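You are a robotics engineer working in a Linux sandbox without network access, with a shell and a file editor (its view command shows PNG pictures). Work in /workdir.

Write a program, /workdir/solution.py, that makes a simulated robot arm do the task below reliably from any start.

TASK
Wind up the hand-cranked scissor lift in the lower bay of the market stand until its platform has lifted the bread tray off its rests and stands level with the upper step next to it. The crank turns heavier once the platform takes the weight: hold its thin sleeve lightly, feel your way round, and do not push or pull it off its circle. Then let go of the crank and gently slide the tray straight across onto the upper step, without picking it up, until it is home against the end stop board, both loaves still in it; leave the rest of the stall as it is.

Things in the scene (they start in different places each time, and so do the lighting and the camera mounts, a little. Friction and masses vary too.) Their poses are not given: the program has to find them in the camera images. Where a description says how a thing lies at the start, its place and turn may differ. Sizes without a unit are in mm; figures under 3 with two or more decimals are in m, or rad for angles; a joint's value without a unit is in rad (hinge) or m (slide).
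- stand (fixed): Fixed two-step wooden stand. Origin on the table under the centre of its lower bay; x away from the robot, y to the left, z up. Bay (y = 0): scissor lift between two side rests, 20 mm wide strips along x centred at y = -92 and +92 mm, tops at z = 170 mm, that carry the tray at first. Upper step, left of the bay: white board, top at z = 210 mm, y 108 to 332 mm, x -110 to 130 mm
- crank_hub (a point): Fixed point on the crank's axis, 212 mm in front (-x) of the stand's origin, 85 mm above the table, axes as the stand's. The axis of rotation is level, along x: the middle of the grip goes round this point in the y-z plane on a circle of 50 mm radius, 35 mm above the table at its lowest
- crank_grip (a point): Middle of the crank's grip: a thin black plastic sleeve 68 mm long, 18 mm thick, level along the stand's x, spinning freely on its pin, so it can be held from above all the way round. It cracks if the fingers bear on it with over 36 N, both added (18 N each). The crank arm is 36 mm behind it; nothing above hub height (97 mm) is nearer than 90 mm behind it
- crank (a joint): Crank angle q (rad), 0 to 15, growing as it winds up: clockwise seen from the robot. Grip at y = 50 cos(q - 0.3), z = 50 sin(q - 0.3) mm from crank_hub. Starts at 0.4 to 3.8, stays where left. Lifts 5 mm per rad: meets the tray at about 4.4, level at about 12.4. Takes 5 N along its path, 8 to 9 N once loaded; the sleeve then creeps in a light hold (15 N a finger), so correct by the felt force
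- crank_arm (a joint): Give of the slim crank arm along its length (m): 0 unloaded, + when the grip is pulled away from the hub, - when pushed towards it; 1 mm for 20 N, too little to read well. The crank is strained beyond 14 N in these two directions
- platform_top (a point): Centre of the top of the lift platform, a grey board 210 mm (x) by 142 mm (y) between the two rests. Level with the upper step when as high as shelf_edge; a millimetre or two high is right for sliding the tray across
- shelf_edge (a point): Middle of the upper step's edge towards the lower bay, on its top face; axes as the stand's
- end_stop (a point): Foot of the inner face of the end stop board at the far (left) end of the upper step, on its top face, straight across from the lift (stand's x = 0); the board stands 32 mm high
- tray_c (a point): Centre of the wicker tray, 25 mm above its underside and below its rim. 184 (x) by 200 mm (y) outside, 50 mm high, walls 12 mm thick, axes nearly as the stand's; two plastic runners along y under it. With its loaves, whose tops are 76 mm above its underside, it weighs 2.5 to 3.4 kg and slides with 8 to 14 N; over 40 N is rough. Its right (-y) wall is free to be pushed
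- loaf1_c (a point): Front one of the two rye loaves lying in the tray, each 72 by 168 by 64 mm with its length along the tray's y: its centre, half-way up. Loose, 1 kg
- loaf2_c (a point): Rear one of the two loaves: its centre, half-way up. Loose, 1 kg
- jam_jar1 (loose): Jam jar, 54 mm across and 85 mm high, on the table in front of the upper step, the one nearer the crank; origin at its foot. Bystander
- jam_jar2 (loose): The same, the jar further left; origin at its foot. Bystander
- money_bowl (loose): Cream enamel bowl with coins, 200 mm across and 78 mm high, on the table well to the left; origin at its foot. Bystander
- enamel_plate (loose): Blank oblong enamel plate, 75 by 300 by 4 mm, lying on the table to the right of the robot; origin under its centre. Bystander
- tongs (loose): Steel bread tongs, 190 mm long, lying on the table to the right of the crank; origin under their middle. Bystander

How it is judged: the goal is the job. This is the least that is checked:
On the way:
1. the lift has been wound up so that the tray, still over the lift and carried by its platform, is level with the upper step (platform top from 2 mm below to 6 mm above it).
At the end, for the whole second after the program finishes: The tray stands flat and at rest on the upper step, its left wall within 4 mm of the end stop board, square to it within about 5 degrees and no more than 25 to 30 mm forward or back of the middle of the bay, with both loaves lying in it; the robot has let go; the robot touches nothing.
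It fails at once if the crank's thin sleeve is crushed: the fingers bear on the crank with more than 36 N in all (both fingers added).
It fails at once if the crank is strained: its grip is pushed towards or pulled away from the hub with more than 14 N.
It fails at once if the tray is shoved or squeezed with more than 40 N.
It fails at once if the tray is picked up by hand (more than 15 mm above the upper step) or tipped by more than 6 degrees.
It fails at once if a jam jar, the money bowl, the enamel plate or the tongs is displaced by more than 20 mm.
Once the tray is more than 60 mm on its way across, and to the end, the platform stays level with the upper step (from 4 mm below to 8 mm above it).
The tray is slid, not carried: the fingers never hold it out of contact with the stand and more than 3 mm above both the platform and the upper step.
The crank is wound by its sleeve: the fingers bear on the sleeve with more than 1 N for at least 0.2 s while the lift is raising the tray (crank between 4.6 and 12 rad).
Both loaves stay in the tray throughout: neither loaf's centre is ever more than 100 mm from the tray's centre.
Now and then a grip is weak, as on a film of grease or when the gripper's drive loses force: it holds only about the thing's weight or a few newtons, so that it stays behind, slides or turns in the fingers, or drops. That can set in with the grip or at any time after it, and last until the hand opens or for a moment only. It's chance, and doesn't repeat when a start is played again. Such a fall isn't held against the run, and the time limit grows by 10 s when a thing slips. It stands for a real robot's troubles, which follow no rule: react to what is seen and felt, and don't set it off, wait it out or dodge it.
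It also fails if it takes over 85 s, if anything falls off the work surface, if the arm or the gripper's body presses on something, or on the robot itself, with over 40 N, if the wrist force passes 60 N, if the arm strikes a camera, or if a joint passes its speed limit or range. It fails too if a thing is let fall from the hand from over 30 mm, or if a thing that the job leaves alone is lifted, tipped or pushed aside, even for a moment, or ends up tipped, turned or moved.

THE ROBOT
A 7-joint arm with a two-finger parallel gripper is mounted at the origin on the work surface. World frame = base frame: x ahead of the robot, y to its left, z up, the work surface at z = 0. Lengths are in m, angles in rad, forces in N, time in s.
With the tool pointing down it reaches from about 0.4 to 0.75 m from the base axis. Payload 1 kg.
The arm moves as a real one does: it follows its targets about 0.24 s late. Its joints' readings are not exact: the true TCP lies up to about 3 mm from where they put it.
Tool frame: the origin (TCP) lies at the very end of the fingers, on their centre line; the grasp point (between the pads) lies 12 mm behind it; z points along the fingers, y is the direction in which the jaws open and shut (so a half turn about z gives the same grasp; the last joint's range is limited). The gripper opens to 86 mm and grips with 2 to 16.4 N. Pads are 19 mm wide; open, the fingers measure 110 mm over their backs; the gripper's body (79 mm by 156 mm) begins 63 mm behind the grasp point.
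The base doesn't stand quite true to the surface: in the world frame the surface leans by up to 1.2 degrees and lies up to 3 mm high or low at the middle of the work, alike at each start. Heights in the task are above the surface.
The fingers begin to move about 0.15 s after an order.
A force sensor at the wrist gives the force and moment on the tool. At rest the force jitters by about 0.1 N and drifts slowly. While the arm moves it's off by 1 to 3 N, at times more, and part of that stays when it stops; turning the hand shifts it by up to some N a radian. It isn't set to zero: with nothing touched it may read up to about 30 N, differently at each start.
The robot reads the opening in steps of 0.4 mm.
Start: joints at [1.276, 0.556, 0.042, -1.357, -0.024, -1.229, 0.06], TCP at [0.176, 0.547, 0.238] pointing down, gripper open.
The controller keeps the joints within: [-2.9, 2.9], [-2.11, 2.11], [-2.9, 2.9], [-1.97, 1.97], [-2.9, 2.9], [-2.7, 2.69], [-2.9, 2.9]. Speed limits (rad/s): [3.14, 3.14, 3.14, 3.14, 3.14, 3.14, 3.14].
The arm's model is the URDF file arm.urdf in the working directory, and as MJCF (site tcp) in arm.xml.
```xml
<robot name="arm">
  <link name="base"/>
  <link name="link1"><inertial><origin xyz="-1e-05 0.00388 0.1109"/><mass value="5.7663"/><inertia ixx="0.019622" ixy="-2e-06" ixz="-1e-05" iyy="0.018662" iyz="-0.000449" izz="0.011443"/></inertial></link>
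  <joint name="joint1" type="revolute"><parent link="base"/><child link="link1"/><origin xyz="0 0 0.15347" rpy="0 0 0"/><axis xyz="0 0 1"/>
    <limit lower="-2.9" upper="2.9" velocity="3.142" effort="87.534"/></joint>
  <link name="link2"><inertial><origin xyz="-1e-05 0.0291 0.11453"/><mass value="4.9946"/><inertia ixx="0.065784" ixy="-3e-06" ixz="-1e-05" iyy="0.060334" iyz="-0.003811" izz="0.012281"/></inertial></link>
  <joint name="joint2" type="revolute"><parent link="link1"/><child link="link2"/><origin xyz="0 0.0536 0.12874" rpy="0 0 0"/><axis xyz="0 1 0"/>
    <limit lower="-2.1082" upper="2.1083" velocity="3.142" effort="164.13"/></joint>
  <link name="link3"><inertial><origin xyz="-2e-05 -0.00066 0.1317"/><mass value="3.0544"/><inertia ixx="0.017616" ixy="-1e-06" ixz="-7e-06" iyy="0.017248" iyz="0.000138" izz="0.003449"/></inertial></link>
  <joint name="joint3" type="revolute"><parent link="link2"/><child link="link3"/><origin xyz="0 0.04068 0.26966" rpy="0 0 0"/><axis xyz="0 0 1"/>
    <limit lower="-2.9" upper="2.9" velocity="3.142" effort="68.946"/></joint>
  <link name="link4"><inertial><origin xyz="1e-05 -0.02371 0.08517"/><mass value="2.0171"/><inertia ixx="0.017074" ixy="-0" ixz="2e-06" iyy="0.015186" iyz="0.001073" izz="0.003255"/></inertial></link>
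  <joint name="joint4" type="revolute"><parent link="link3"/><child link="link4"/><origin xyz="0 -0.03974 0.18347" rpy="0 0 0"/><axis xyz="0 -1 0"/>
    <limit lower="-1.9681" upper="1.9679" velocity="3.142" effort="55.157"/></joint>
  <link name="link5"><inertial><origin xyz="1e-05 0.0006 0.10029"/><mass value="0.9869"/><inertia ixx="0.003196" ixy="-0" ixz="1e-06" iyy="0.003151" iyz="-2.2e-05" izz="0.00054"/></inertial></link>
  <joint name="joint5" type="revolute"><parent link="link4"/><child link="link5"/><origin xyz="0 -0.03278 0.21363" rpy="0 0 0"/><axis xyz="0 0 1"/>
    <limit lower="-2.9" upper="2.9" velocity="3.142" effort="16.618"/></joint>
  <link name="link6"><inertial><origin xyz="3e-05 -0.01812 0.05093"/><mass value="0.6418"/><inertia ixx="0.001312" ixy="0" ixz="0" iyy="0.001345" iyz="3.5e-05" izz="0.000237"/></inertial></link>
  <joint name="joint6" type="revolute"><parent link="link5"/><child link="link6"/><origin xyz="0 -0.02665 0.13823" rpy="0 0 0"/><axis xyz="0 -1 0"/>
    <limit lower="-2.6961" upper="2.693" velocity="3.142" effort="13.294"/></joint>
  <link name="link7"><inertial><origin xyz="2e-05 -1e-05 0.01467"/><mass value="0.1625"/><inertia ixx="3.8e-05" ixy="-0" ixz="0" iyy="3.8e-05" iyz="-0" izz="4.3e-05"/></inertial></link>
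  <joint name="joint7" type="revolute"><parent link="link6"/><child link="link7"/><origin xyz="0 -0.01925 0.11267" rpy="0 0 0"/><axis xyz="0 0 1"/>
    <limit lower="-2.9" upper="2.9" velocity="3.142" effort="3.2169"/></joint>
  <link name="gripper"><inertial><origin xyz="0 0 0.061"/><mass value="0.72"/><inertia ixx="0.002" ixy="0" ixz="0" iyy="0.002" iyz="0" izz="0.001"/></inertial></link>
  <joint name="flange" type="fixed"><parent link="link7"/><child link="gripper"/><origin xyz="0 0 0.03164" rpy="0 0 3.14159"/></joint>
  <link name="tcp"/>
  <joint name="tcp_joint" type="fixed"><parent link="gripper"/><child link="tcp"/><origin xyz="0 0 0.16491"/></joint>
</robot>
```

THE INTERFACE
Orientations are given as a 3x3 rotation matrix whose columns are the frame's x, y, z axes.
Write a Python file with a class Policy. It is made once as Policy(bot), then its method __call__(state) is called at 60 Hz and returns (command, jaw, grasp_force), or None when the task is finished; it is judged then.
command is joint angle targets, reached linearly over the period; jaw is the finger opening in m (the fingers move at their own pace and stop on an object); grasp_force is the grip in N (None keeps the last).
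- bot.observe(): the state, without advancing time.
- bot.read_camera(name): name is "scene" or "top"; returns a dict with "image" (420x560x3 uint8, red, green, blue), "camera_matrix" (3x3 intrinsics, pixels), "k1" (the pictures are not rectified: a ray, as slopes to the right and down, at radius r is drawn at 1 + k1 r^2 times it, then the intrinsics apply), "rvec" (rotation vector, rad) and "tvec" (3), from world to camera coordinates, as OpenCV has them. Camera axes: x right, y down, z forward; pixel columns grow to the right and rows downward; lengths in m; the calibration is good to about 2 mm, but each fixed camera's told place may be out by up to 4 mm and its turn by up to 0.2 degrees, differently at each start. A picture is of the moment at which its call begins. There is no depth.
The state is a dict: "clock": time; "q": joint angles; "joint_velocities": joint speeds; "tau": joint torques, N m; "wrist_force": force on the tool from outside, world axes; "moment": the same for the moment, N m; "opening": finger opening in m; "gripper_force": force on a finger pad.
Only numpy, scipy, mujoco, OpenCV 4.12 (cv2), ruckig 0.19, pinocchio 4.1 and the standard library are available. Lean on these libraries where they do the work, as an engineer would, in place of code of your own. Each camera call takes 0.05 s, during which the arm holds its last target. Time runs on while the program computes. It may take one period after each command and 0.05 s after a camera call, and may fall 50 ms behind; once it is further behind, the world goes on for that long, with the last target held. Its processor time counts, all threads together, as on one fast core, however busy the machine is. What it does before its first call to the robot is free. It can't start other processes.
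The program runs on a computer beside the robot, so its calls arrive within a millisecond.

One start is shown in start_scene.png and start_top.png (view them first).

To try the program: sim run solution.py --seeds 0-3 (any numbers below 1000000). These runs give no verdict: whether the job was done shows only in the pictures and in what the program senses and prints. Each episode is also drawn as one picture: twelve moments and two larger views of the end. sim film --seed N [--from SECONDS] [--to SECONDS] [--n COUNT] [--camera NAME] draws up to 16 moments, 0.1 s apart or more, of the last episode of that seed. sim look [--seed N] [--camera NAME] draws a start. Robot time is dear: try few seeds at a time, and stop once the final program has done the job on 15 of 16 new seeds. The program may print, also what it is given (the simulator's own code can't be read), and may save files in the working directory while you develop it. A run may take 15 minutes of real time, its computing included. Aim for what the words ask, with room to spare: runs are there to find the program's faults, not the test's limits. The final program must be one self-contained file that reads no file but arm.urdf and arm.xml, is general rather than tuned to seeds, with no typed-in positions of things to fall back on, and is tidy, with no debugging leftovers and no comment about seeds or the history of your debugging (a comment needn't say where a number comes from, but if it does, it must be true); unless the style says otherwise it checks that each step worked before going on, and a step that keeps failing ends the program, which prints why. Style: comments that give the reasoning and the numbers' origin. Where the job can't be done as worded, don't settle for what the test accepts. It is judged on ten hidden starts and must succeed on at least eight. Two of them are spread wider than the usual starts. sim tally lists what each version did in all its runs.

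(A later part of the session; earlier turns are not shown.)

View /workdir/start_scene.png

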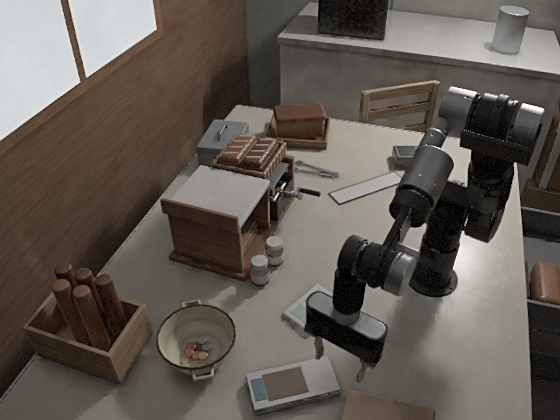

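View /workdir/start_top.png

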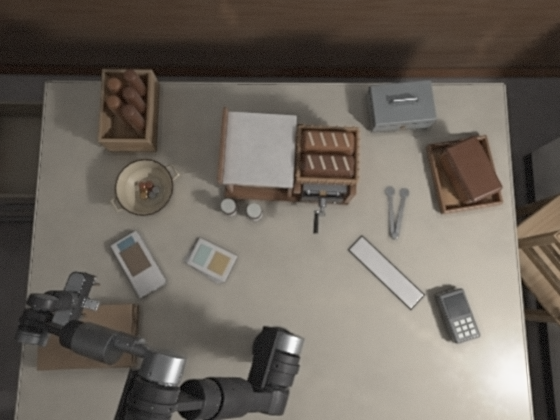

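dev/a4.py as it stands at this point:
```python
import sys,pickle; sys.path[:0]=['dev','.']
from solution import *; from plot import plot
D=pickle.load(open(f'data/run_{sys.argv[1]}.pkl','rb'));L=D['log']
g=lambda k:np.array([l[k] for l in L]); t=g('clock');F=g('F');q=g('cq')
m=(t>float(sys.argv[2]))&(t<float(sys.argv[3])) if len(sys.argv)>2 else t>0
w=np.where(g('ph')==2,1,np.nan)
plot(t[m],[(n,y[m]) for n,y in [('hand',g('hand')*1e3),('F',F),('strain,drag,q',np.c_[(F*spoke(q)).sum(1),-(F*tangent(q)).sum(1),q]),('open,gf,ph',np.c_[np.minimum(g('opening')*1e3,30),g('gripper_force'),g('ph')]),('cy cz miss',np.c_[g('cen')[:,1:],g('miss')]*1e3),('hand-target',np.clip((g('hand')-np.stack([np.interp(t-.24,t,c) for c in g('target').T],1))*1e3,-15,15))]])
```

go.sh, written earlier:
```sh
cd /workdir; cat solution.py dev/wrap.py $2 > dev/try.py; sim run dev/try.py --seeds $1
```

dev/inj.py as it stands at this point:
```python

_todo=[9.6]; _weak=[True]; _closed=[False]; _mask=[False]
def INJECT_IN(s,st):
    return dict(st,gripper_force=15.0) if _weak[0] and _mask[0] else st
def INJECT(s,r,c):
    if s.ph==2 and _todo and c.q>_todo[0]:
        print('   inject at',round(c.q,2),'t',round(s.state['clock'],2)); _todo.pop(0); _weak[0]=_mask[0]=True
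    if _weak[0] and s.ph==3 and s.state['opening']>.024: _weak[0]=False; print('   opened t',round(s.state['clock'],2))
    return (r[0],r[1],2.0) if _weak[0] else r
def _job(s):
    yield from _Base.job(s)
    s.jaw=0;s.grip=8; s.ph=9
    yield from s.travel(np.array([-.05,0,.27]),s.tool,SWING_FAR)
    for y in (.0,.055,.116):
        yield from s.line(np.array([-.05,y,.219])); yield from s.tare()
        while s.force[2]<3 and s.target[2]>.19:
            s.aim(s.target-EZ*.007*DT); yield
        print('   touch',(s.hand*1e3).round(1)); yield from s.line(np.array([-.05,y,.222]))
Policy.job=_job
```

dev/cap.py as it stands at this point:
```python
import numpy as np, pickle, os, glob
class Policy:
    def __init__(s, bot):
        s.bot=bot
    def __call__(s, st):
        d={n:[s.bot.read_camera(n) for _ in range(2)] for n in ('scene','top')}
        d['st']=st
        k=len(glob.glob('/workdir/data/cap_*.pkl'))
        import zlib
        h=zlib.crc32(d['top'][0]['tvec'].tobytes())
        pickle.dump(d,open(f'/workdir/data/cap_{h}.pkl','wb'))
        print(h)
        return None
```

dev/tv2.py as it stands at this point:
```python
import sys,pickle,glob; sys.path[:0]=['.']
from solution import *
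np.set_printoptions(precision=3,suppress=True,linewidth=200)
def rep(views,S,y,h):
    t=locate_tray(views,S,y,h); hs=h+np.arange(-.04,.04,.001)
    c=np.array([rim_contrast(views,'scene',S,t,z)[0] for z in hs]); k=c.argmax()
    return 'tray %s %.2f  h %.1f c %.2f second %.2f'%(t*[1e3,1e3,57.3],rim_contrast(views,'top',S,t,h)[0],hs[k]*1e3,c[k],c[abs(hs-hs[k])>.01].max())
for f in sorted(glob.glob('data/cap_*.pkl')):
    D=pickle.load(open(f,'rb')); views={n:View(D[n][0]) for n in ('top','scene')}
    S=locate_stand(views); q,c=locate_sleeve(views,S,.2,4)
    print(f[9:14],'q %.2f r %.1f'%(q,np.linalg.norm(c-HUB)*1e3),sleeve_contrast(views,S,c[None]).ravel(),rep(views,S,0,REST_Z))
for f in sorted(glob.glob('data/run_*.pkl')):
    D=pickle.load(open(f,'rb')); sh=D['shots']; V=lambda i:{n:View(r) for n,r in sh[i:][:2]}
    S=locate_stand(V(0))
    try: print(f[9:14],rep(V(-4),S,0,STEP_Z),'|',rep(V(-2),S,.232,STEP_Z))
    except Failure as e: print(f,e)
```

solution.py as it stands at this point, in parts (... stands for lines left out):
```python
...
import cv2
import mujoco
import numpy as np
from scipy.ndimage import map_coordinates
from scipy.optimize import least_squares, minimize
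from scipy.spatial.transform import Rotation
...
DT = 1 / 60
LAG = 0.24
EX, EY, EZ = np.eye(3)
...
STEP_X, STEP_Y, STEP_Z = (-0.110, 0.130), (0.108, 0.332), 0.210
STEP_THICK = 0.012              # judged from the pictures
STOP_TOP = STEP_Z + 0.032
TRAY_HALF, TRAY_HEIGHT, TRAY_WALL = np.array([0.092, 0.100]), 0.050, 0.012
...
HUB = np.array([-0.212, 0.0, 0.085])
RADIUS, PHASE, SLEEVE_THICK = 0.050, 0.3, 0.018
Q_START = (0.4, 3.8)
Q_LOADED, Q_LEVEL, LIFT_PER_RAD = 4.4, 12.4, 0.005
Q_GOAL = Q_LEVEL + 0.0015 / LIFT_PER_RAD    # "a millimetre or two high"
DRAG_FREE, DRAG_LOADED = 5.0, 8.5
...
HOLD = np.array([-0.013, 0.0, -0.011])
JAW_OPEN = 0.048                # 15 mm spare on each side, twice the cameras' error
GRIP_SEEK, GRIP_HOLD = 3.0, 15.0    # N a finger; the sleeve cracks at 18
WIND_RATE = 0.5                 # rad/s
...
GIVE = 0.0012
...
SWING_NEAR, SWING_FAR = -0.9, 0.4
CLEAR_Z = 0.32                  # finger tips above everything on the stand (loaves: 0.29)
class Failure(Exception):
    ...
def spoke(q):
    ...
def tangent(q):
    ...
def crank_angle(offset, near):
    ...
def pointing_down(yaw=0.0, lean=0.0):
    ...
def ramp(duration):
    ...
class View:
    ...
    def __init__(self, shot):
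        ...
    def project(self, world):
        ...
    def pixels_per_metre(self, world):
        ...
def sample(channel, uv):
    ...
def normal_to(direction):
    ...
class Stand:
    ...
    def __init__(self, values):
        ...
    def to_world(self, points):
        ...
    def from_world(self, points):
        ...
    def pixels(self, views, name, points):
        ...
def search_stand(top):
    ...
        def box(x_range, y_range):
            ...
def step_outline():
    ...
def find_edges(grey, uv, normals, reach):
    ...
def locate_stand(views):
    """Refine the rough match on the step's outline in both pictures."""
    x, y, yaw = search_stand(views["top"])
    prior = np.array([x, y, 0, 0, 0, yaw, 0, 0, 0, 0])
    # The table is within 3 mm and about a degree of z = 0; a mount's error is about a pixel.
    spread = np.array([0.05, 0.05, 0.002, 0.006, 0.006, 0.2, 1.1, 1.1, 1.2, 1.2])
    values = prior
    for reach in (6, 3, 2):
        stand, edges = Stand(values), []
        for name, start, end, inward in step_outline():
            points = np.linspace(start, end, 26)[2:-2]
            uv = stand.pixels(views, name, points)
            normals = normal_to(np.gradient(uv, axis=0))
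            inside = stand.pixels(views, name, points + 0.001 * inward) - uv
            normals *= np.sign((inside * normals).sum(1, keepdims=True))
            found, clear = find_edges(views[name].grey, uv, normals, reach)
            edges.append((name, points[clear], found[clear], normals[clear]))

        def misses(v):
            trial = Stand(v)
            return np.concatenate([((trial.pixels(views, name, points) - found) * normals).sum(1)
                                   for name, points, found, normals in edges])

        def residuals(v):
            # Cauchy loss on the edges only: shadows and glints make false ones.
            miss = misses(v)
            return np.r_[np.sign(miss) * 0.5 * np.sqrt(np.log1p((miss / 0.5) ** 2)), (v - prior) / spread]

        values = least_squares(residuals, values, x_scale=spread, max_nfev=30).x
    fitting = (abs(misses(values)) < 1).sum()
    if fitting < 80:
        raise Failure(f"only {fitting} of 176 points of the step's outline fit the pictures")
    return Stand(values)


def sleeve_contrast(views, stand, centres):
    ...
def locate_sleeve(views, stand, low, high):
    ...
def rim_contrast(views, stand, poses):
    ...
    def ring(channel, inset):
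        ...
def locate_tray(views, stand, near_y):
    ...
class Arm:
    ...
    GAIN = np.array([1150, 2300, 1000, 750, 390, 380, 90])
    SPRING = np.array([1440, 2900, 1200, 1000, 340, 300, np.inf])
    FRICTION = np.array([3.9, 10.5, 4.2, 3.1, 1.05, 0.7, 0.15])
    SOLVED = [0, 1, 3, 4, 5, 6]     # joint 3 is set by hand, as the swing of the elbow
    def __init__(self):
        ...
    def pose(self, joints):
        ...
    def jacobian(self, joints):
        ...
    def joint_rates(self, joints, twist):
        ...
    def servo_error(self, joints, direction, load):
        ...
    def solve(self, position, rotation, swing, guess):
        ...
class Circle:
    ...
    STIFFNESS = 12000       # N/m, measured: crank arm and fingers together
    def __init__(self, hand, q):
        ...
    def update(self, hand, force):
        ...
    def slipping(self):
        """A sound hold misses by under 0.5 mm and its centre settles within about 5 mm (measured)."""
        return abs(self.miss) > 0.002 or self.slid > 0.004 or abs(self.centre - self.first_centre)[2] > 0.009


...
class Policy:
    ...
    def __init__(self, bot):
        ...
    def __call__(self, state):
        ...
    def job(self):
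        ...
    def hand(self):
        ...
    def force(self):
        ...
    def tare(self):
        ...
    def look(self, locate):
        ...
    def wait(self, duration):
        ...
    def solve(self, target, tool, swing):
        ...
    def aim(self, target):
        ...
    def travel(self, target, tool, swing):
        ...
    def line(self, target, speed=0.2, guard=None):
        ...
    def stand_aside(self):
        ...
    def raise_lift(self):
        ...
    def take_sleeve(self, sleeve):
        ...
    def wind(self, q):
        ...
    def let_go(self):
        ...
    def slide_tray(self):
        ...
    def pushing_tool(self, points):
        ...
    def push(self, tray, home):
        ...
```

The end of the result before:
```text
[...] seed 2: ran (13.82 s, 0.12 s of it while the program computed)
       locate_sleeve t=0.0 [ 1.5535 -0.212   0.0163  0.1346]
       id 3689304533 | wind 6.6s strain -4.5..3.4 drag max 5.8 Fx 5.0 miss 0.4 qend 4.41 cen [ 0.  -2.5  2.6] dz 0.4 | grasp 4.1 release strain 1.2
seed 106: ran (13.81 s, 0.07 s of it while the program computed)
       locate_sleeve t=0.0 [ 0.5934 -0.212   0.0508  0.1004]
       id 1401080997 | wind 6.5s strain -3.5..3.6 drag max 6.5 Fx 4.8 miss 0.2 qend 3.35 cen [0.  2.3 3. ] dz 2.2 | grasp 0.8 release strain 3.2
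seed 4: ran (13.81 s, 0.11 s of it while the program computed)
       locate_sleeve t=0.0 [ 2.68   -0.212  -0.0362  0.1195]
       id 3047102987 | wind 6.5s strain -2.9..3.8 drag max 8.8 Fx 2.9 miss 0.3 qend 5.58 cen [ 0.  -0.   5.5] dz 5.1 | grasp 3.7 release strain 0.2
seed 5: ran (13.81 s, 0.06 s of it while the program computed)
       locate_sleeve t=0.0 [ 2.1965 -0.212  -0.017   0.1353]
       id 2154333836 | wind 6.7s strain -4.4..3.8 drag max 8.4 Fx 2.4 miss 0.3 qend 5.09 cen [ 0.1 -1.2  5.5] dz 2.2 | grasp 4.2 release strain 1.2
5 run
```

```bash
cd /workdir; python dev/a4.py 3891860667 4.5 12.5
```

View /workdir/pics/p.png

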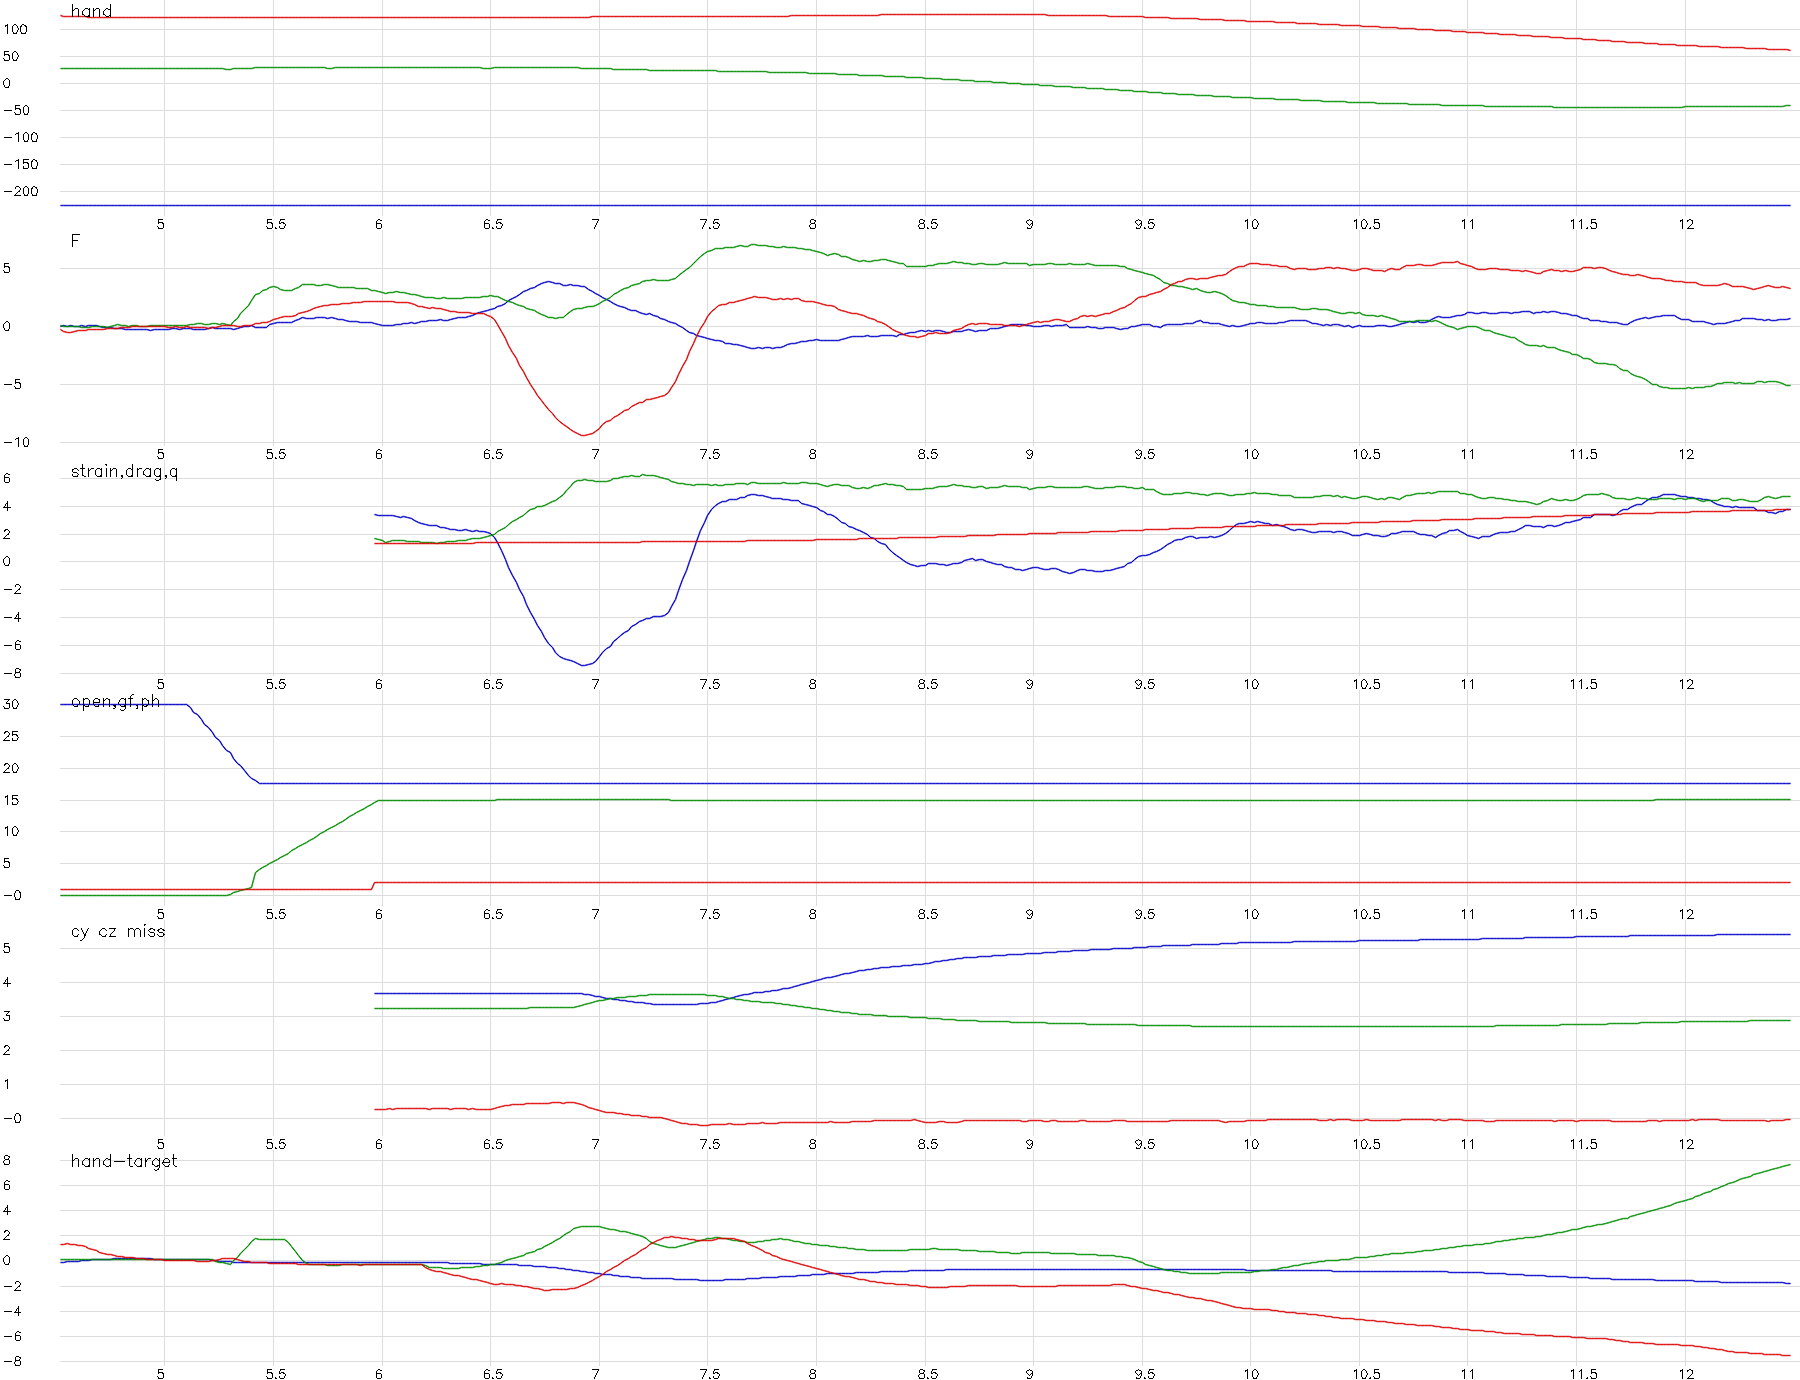

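```bash
cd /workdir; sed -i 's/A sound hold misses by under 0.5 mm and its centre settles within about 5 mm (measured)/A sound hold misses by up to about 0.5 mm, and its centre settles within about 5 mm (measured)/' solution.py
sed -i -e '/^def _job/,$d' -e 's/_todo=\[9.6\]; _weak=\[True\]/_todo=[5.6,7.7]; _weak=[False]/' dev/inj.py; sh dev/go.sh 9 dev/inj.py; awk 'length>120' solution.py
```

```text
seed 9: ran (74.13 s, 0.33 s of it while the program computed)
  peaks (forces smoothed over 0.04 s; joint_speed as a share of its limit): {'wrist_N': 15.1, 'joint_speed': 0.47}
  printed:
       locate_stand t=0.0 [ 6.693e-01 -1.020e-01 -6.000e-04]
       locate_sleeve t=0.0 [ 1.3512 -0.212   0.0258  0.1301]
       inject at 5.61 t 15.54
    letting go at 5.6 rad: the grip gave way
       opened t 15.59
       locate_sleeve t=19.6 [ 5.6574 -0.212   0.0298  0.0454]
       inject at 7.71 t 31.27
    letting go at 7.7 rad: the grip gave way
       opened t 31.31
       locate_sleeve t=34.9 [ 7.6892 -0.212   0.0237  0.1323]
       locate_sleeve t=56.0 [12.7016 -0.212   0.0502  0.0767]
    lift up: crank seen at 12.70 rad, strained by 5.2 N at most
       locate_tray t=56.0 [0.0067 0.0014 0.0244]
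       locate_tray t=72.6 [ 0.0077  0.2322 -0.0142]
    tray home: seen -0.2 mm from the stop, 8 mm off the middle, turned -0.8 degrees
       id 3603798062 | wind 26.6s strain -3.4..5.2 drag max 9.8 Fx 5.3 miss 0.4 qend 12.66 cen [ 0.1 -1.1  4. ] dz 3.3 | grasp 2.5 release strain 3.7 | push max 15.3 med 6.7 y 121.8
seed 9 drawn, picture: /workdir/pics/film_48_9.png
1 run
```

```bash
cd /workdir; sim run solution.py --seeds 200-205 | grep -v -e drawn -e printed
```

```text
seed 200: ran (53.14 s, 0.24 s of it while the program computed)
  peaks (forces smoothed over 0.04 s; joint_speed as a share of its limit): {'wrist_N': 15.16, 'joint_speed': 0.46}
    lift up: crank seen at 12.68 rad, strained by 4.4 N at most
    tray home: seen -1.0 mm from the stop, -1 mm off the middle, turned 0.1 degrees
seed 201: ran (70.18 s, 0.16 s of it while the program computed)
  peaks (forces smoothed over 0.04 s; joint_speed as a share of its limit): {'wrist_N': 13.95, 'joint_speed': 0.47}
    letting go at 3.6 rad: the sleeve slid in the fingers
    letting go at 4.1 rad: the sleeve slid in the fingers
    lift up: crank seen at 12.92 rad, strained by 5.8 N at most
    tray home: seen -0.1 mm from the stop, 1 mm off the middle, turned -0.4 degrees
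seed 202: ran (51.78 s, 0.17 s of it while the program computed)
  peaks (forces smoothed over 0.04 s; joint_speed as a share of its limit): {'wrist_N': 13.83, 'joint_speed': 0.47}
    lift up: crank seen at 12.69 rad, strained by 3.6 N at most
    tray home: seen 1.6 mm from the stop, 1 mm off the middle, turned -0.2 degrees
seed 203: ran (47.94 s, 0.29 s of it while the program computed)
  peaks (forces smoothed over 0.04 s; joint_speed as a share of its limit): {'wrist_N': 16.27, 'joint_speed': 0.46}
    lift up: crank seen at 12.73 rad, strained by 3.7 N at most
    tray home: seen -0.4 mm from the stop, -3 mm off the middle, turned 0.5 degrees
seed 204: ran (50.28 s, 0.07 s of it while the program computed)
  peaks (forces smoothed over 0.04 s; joint_speed as a share of its limit): {'wrist_N': 16.08, 'joint_speed': 0.46}
    lift up: crank seen at 12.72 rad, strained by 4.2 N at most
    tray home: seen -0.7 mm from the stop, -7 mm off the middle, turned 0.6 degrees
seed 205: ran (51.78 s, 0.12 s of it while the program computed)
  peaks (forces smoothed over 0.04 s; joint_speed as a share of its limit): {'wrist_N': 14.83, 'joint_speed': 0.47}
    lift up: crank seen at 12.75 rad, strained by 4.3 N at most
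    tray home: seen -1.0 mm from the stop, -3 mm off the middle, turned -0.7 degrees
6 run
```

```bash
cd /workdir; sh dev/go.sh 201 dev/short.py; f=$(ls -t data/run_*|head -1); f=${f#data/run_}; python dev/a4.py ${f%.pkl} 4 12.5
cat > dev/ov.py <<'E'
import sys,pickle; sys.path[:0]=['.']
from solution import *
D=pickle.load(open(sys.argv[1],'rb')); sh=dict(D['shots'][:2]); views={n:View(r) for n,r in sh.items()}
s=locate_stand(views); print(s.origin,Rotation.from_matrix(s.R).as_euler('xyz',True),s.shift,search_stand(views['top']))
q,c=locate_sleeve(views,s,.2,4);T=[]
for n in views:
    Z=6;o=(s.pixels(views,n,np.array([-.06,.14,.15]))-[80,70]).astype(int)
    im=cv2.resize(sh[n]['image'][o[1]:o[1]+140,o[0]:o[0]+160,::-1],None,fx=Z,fy=Z,interpolation=cv2.INTER_CUBIC)
    px=lambda p:tuple(np.round((s.pixels(views,n,np.array(p))-o+.5)*Z-.5).astype(int))
    for e in step_outline():
        if e[0]==n: cv2.line(im,px(e[1]),px(e[2]),(0,255,0),1)
    cv2.line(im,px(c-.034*EX),px(c+.034*EX),(0,0,255),1); cv2.line(im,px(HUB+.036*EX),px(HUB+.1*EX),(0,0,255),1); T.append(im)
cv2.imwrite('pics/z.png',np.hstack(T))
E
python dev/ov.py data/run_$f
```

View /workdir/pics/p.png

View /workdir/pics/z.png

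```text
seed 201: ran (13.82 s, 0.08 s of it while the program computed)
  peaks (forces smoothed over 0.04 s; joint_speed as a share of its limit): {'wrist_N': 6.93, 'joint_speed': 0.46}
  printed:
       locate_stand t=0.0 [ 0.6429 -0.1956 -0.0014]
       locate_sleeve t=0.0 [ 2.8686 -0.212  -0.0428  0.1126]
    letting go at 3.6 rad: the sleeve slid in the fingers
       locate_sleeve t=12.3 [ 3.4556 -0.212  -0.0447  0.0844]
       id 3614902553 | wind 2.3s strain -4.7..3.7 drag max 5.4 Fx 3.1 miss 0.7 qend 3.59 cen [ 0. -1. 10.] dz 9.0 | grasp 5.5 release strain 1.8
seed 201 drawn, picture: /workdir/pics/film_55_201.png
1 run
[ 0.64289093 -0.19563942 -0.00140902] [-0.31776204 -0.0097293   1.80377067] {'top': array([0.49127226, 0.19280692]), 'scene': array([-0.20286671,  0.43922429])} [np.float64(0.6400000000000002), np.float64(-0.18799999999999967), np.float64(0.0)]
```

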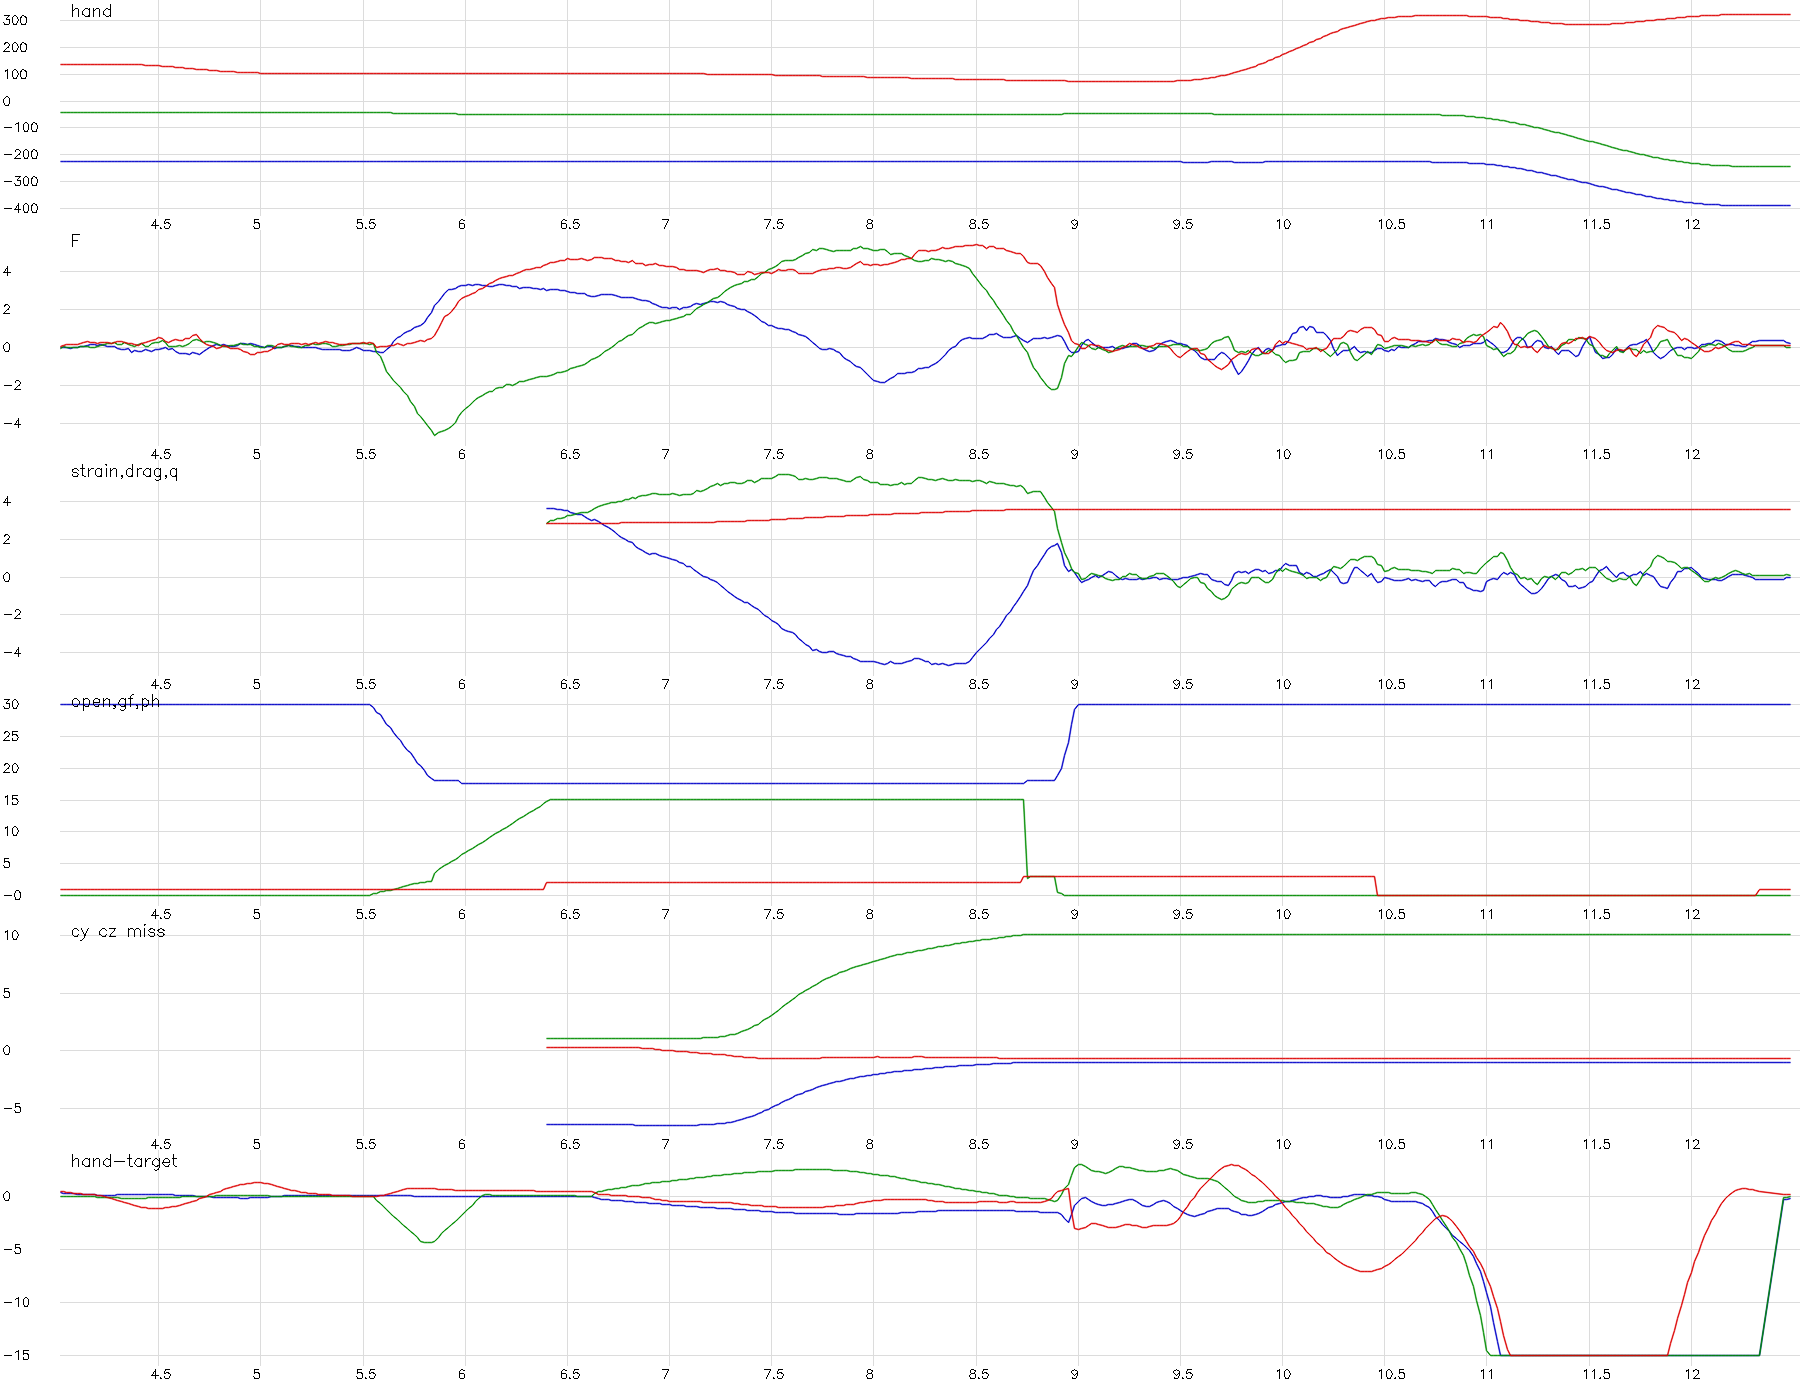

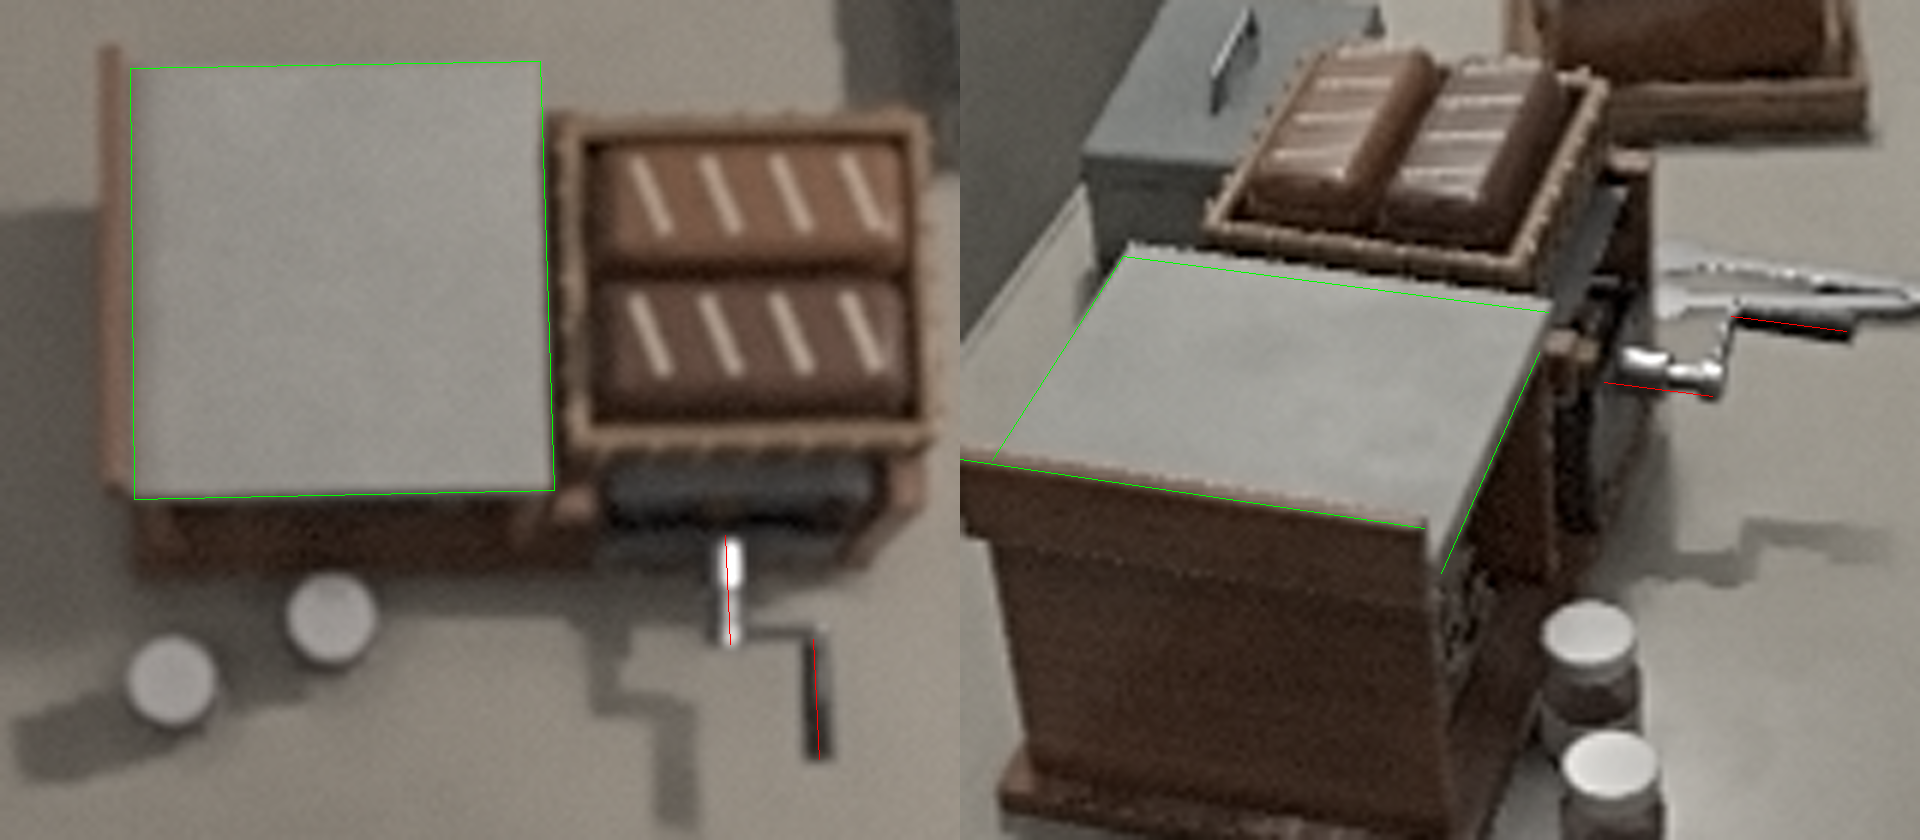

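```bash
cd /workdir; cp solution.py dev/v2.py; python - <<'E'
s=open('solution.py').read()
def rep(a,b,n=1):
    global s
    assert s.count(a)==n,a
    s=s.replace(a,b)
rep("    for reach in (6, 3, 2):\n","""    # The search for edges and the loss narrow together (pixels); a loss that starts narrow
    # would take true edges for false ones while the fit is still far off.
    for reach, scale in ((7, 4.0), (5, 1.5), (3, 0.7), (2, 0.5)):
""")
rep("np.sign(miss) * 0.5 * np.sqrt(np.log1p((miss / 0.5) ** 2))","np.sign(miss) * scale * np.sqrt(np.log1p((miss / scale) ** 2))")
open('solution.py','w').write(s)
E
sim run dev/cap.py --seeds 300-319 >/dev/null
cat > dev/ev.py <<'E'
import sys,pickle,glob,importlib,time; sys.path[:0]=['.','dev']
import numpy as np
mods=[importlib.import_module(m) for m in sys.argv[1:]]
cases={}
for f in sorted(glob.glob('data/cap_*.pkl')):
    D=pickle.load(open(f,'rb')); cases[f[9:-4]]=({n:D[n][0] for n in ('top','scene')},None,None)
M=mods[0]
for f in sorted(glob.glob('data/run_*.pkl')):
    D=pickle.load(open(f,'rb')); L=D['log']; i=[k for k,l in enumerate(L) if l['ph']==2]
    j=i[0]
    while j+1<len(L) and L[j+1]['ph']==2: j+=1
    c=L[j]['cen']+M.HUB+M.HOLD
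    cases[f[9:-4]]=(dict(D['shots'][:2]),M.crank_angle(L[i[0]]['hand']-c,L[i[0]]['cq']),None)
R=[]
for k,(sh,qt,_) in cases.items():
    row=[];r=[]
    for m in mods:
        v={n:m.View(x) for n,x in sh.items()}; t=time.process_time(); s=m.locate_stand(v); t=time.process_time()-t; q,c=m.locate_sleeve(v,s,.2,4)
        fit={'top':[],'scene':[]}
        for name,a,b,inw in m.step_outline():
            p=np.linspace(a,b,26)[2:-2]; uv=s.pixels(v,name,p); n=m.normal_to(np.gradient(uv,axis=0)); n*=np.sign(((s.pixels(v,name,p+.001*inw)-uv)*n).sum(1,keepdims=True))
            f,ok=m.find_edges(v[name].grey,uv,n,4); fit[name].append((ok&(abs(((f-uv)*n).sum(1))<1)).sum())
        dq=q-qt if qt is not None else np.nan; dr=np.linalg.norm(c-m.HUB)*1e3-50; r+=[dq,dr]
        row.append('q %.2f dq %5.2f dr %4.1f fit %2d %2d c %.2f t %.2f'%(q,dq,dr,sum(fit['top']),sum(fit['scene']),m.sleeve_contrast(v,s,c[None])[0],t))
    R.append(r); print(k[:5].ljust(5),' | '.join(row))
print('rms',np.sqrt(np.nanmean(np.array(R)**2,0)).round(3),'max',np.nanmax(abs(np.array(R)),0).round(2))
E
python dev/ev.py v2 solution
```

```text
10633 q 1.81 dq   nan dr -0.5 fit 88 65 c 1.38 t 0.38 | q 1.81 dq   nan dr  5.1 fit 88 65 c 1.21 t 0.59
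11475 q 2.47 dq -0.06 dr  0.9 fit 88 44 c 1.59 t 0.42 | q 2.47 dq -0.06 dr  0.9 fit 88 44 c 1.59 t 0.34
12107 q 0.51 dq   nan dr  3.5 fit 86 63 c 1.30 t 0.40 | q 0.51 dq   nan dr  3.5 fit 86 63 c 1.30 t 0.32
13249 q 3.66 dq   nan dr -2.5 fit 88 73 c 1.95 t 0.29 | q 3.66 dq   nan dr -2.5 fit 88 73 c 1.95 t 0.35
17603 q 2.20 dq   nan dr  0.0 fit 87 78 c 1.23 t 0.31 | q 2.20 dq   nan dr  0.0 fit 87 78 c 1.23 t 0.31
18192 q 1.50 dq   nan dr  4.9 fit 86 68 c 1.69 t 0.34 | q 1.50 dq   nan dr  4.9 fit 86 68 c 1.69 t 0.35
18687 q 1.56 dq   nan dr  0.5 fit 86 59 c 1.65 t 0.33 | q 1.56 dq   nan dr  1.1 fit 86 59 c 1.65 t 0.34
20079 q 2.61 dq   nan dr  3.4 fit 85 39 c 1.36 t 0.32 | q 2.64 dq   nan dr  2.3 fit 85 37 c 1.37 t 0.40
20878 q 3.04 dq   nan dr -1.2 fit 86 55 c 1.96 t 0.31 | q 3.04 dq   nan dr -1.2 fit 86 54 c 1.96 t 0.69
21543 q 2.20 dq -0.10 dr  3.0 fit 88 86 c 2.16 t 0.58 | q 2.20 dq -0.10 dr  3.0 fit 88 86 c 2.16 t 0.43
21638 q 1.93 dq   nan dr  2.0 fit 81 63 c 1.95 t 0.35 | q 1.93 dq   nan dr  2.0 fit 81 63 c 1.95 t 0.40
23152 q 2.75 dq   nan dr -1.6 fit 87 50 c 1.43 t 0.39 | q 2.76 dq   nan dr -1.6 fit 87 49 c 1.42 t 0.44
25299 q 0.54 dq   nan dr  4.1 fit 73 49 c 1.26 t 0.32 | q 0.53 dq   nan dr  4.1 fit 74 48 c 1.26 t 0.42
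25323 q 1.13 dq -0.01 dr  1.5 fit 83 65 c 1.54 t 0.31 | q 1.12 dq -0.02 dr  1.1 fit 85 43 c 1.46 t 0.54
25993 q 3.44 dq -0.06 dr -3.1 fit 88 64 c 1.49 t 0.68 | q 3.44 dq -0.06 dr -3.1 fit 88 64 c 1.49 t 0.57
27714 q 2.00 dq   nan dr  2.7 fit 80 38 c 1.52 t 0.55 | q 2.67 dq   nan dr  3.9 fit 82 39 c 0.98 t 0.38
28551 q 1.15 dq -0.01 dr  2.2 fit 87 40 c 1.25 t 0.51 | q 1.15 dq -0.01 dr  1.5 fit 87 49 c 1.19 t 0.46
29575 q 2.89 dq   nan dr -0.3 fit 87 83 c 1.83 t 0.29 | q 2.89 dq   nan dr -0.3 fit 87 83 c 1.83 t 0.31
30471 q 2.68 dq -0.13 dr  0.0 fit 85 70 c 1.58 t 0.40 | q 2.68 dq -0.13 dr  0.0 fit 85 70 c 1.58 t 0.42
31074 q 1.91 dq   nan dr  2.0 fit 86 57 c 1.77 t 0.34 | q 2.71 dq   nan dr  1.4 fit 86 55 c 1.27 t 0.37
35533 q 0.64 dq   nan dr  6.3 fit 83 29 c 1.54 t 0.37 | q 0.63 dq   nan dr  5.8 fit 83 39 c 1.33 t 0.34
36037 q 1.35 dq -0.00 dr  2.0 fit 87 68 c 2.18 t 0.35 | q 1.35 dq -0.00 dr  2.0 fit 87 68 c 2.18 t 0.34
36893 q 1.55 dq -0.02 dr  2.2 fit 87 80 c 2.10 t 0.31 | q 1.55 dq -0.02 dr  2.2 fit 87 80 c 2.10 t 0.32
38723 q 0.77 dq   nan dr  2.9 fit 87 84 c 1.75 t 0.27 | q 0.77 dq   nan dr  2.9 fit 87 84 c 1.75 t 0.31
38800 q 1.85 dq   nan dr  2.5 fit 87 66 c 2.20 t 0.30 | q 1.84 dq   nan dr  3.0 fit 87 66 c 2.20 t 0.37
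38873 q 3.71 dq   nan dr -1.2 fit 88 62 c 1.94 t 0.48 | q 3.70 dq   nan dr -1.4 fit 88 62 c 1.94 t 0.62
39855 q 1.07 dq   nan dr  2.8 fit 79 75 c 2.13 t 0.44 | q 1.07 dq   nan dr  2.8 fit 79 75 c 2.13 t 0.42
41568 q 3.09 dq   nan dr -0.2 fit 72 35 c 1.97 t 0.31 | q 3.11 dq   nan dr -0.3 fit 72 33 c 1.82 t 0.41
42547 q 3.67 dq   nan dr -2.7 fit 88 70 c 2.05 t 0.37 | q 3.67 dq   nan dr -2.7 fit 88 70 c 2.05 t 0.37
42617 q 2.49 dq   nan dr  0.8 fit 85 53 c 2.35 t 0.33 | q 2.49 dq   nan dr  0.9 fit 84 50 c 2.36 t 0.40
88664 q 0.43 dq  0.02 dr  1.2 fit 66 76 c 2.24 t 0.39 | q 0.43 dq  0.02 dr  1.2 fit 66 76 c 2.24 t 0.37
89811 q 2.93 dq   nan dr  1.6 fit 84 81 c 1.84 t 0.32 | q 2.91 dq   nan dr  1.4 fit 86 82 c 1.85 t 0.31
14010 q 0.59 dq  0.04 dr  3.1 fit 87 72 c 2.02 t 0.28 | q 0.59 dq  0.04 dr  3.1 fit 87 72 c 2.02 t 0.33
36149 q 2.87 dq -0.21 dr  1.0 fit 84 42 c 2.11 t 0.41 | q 2.91 dq -0.17 dr -0.3 fit 84 44 c 2.13 t 0.43
38918 q 1.34 dq -0.05 dr  5.7 fit 88 42 c 2.06 t 0.34 | q 1.35 dq -0.05 dr  5.0 fit 88 42 c 2.06 t 0.42
rms [0.082 2.641 0.074 2.703] max [0.21 6.29 0.17 5.76]
```

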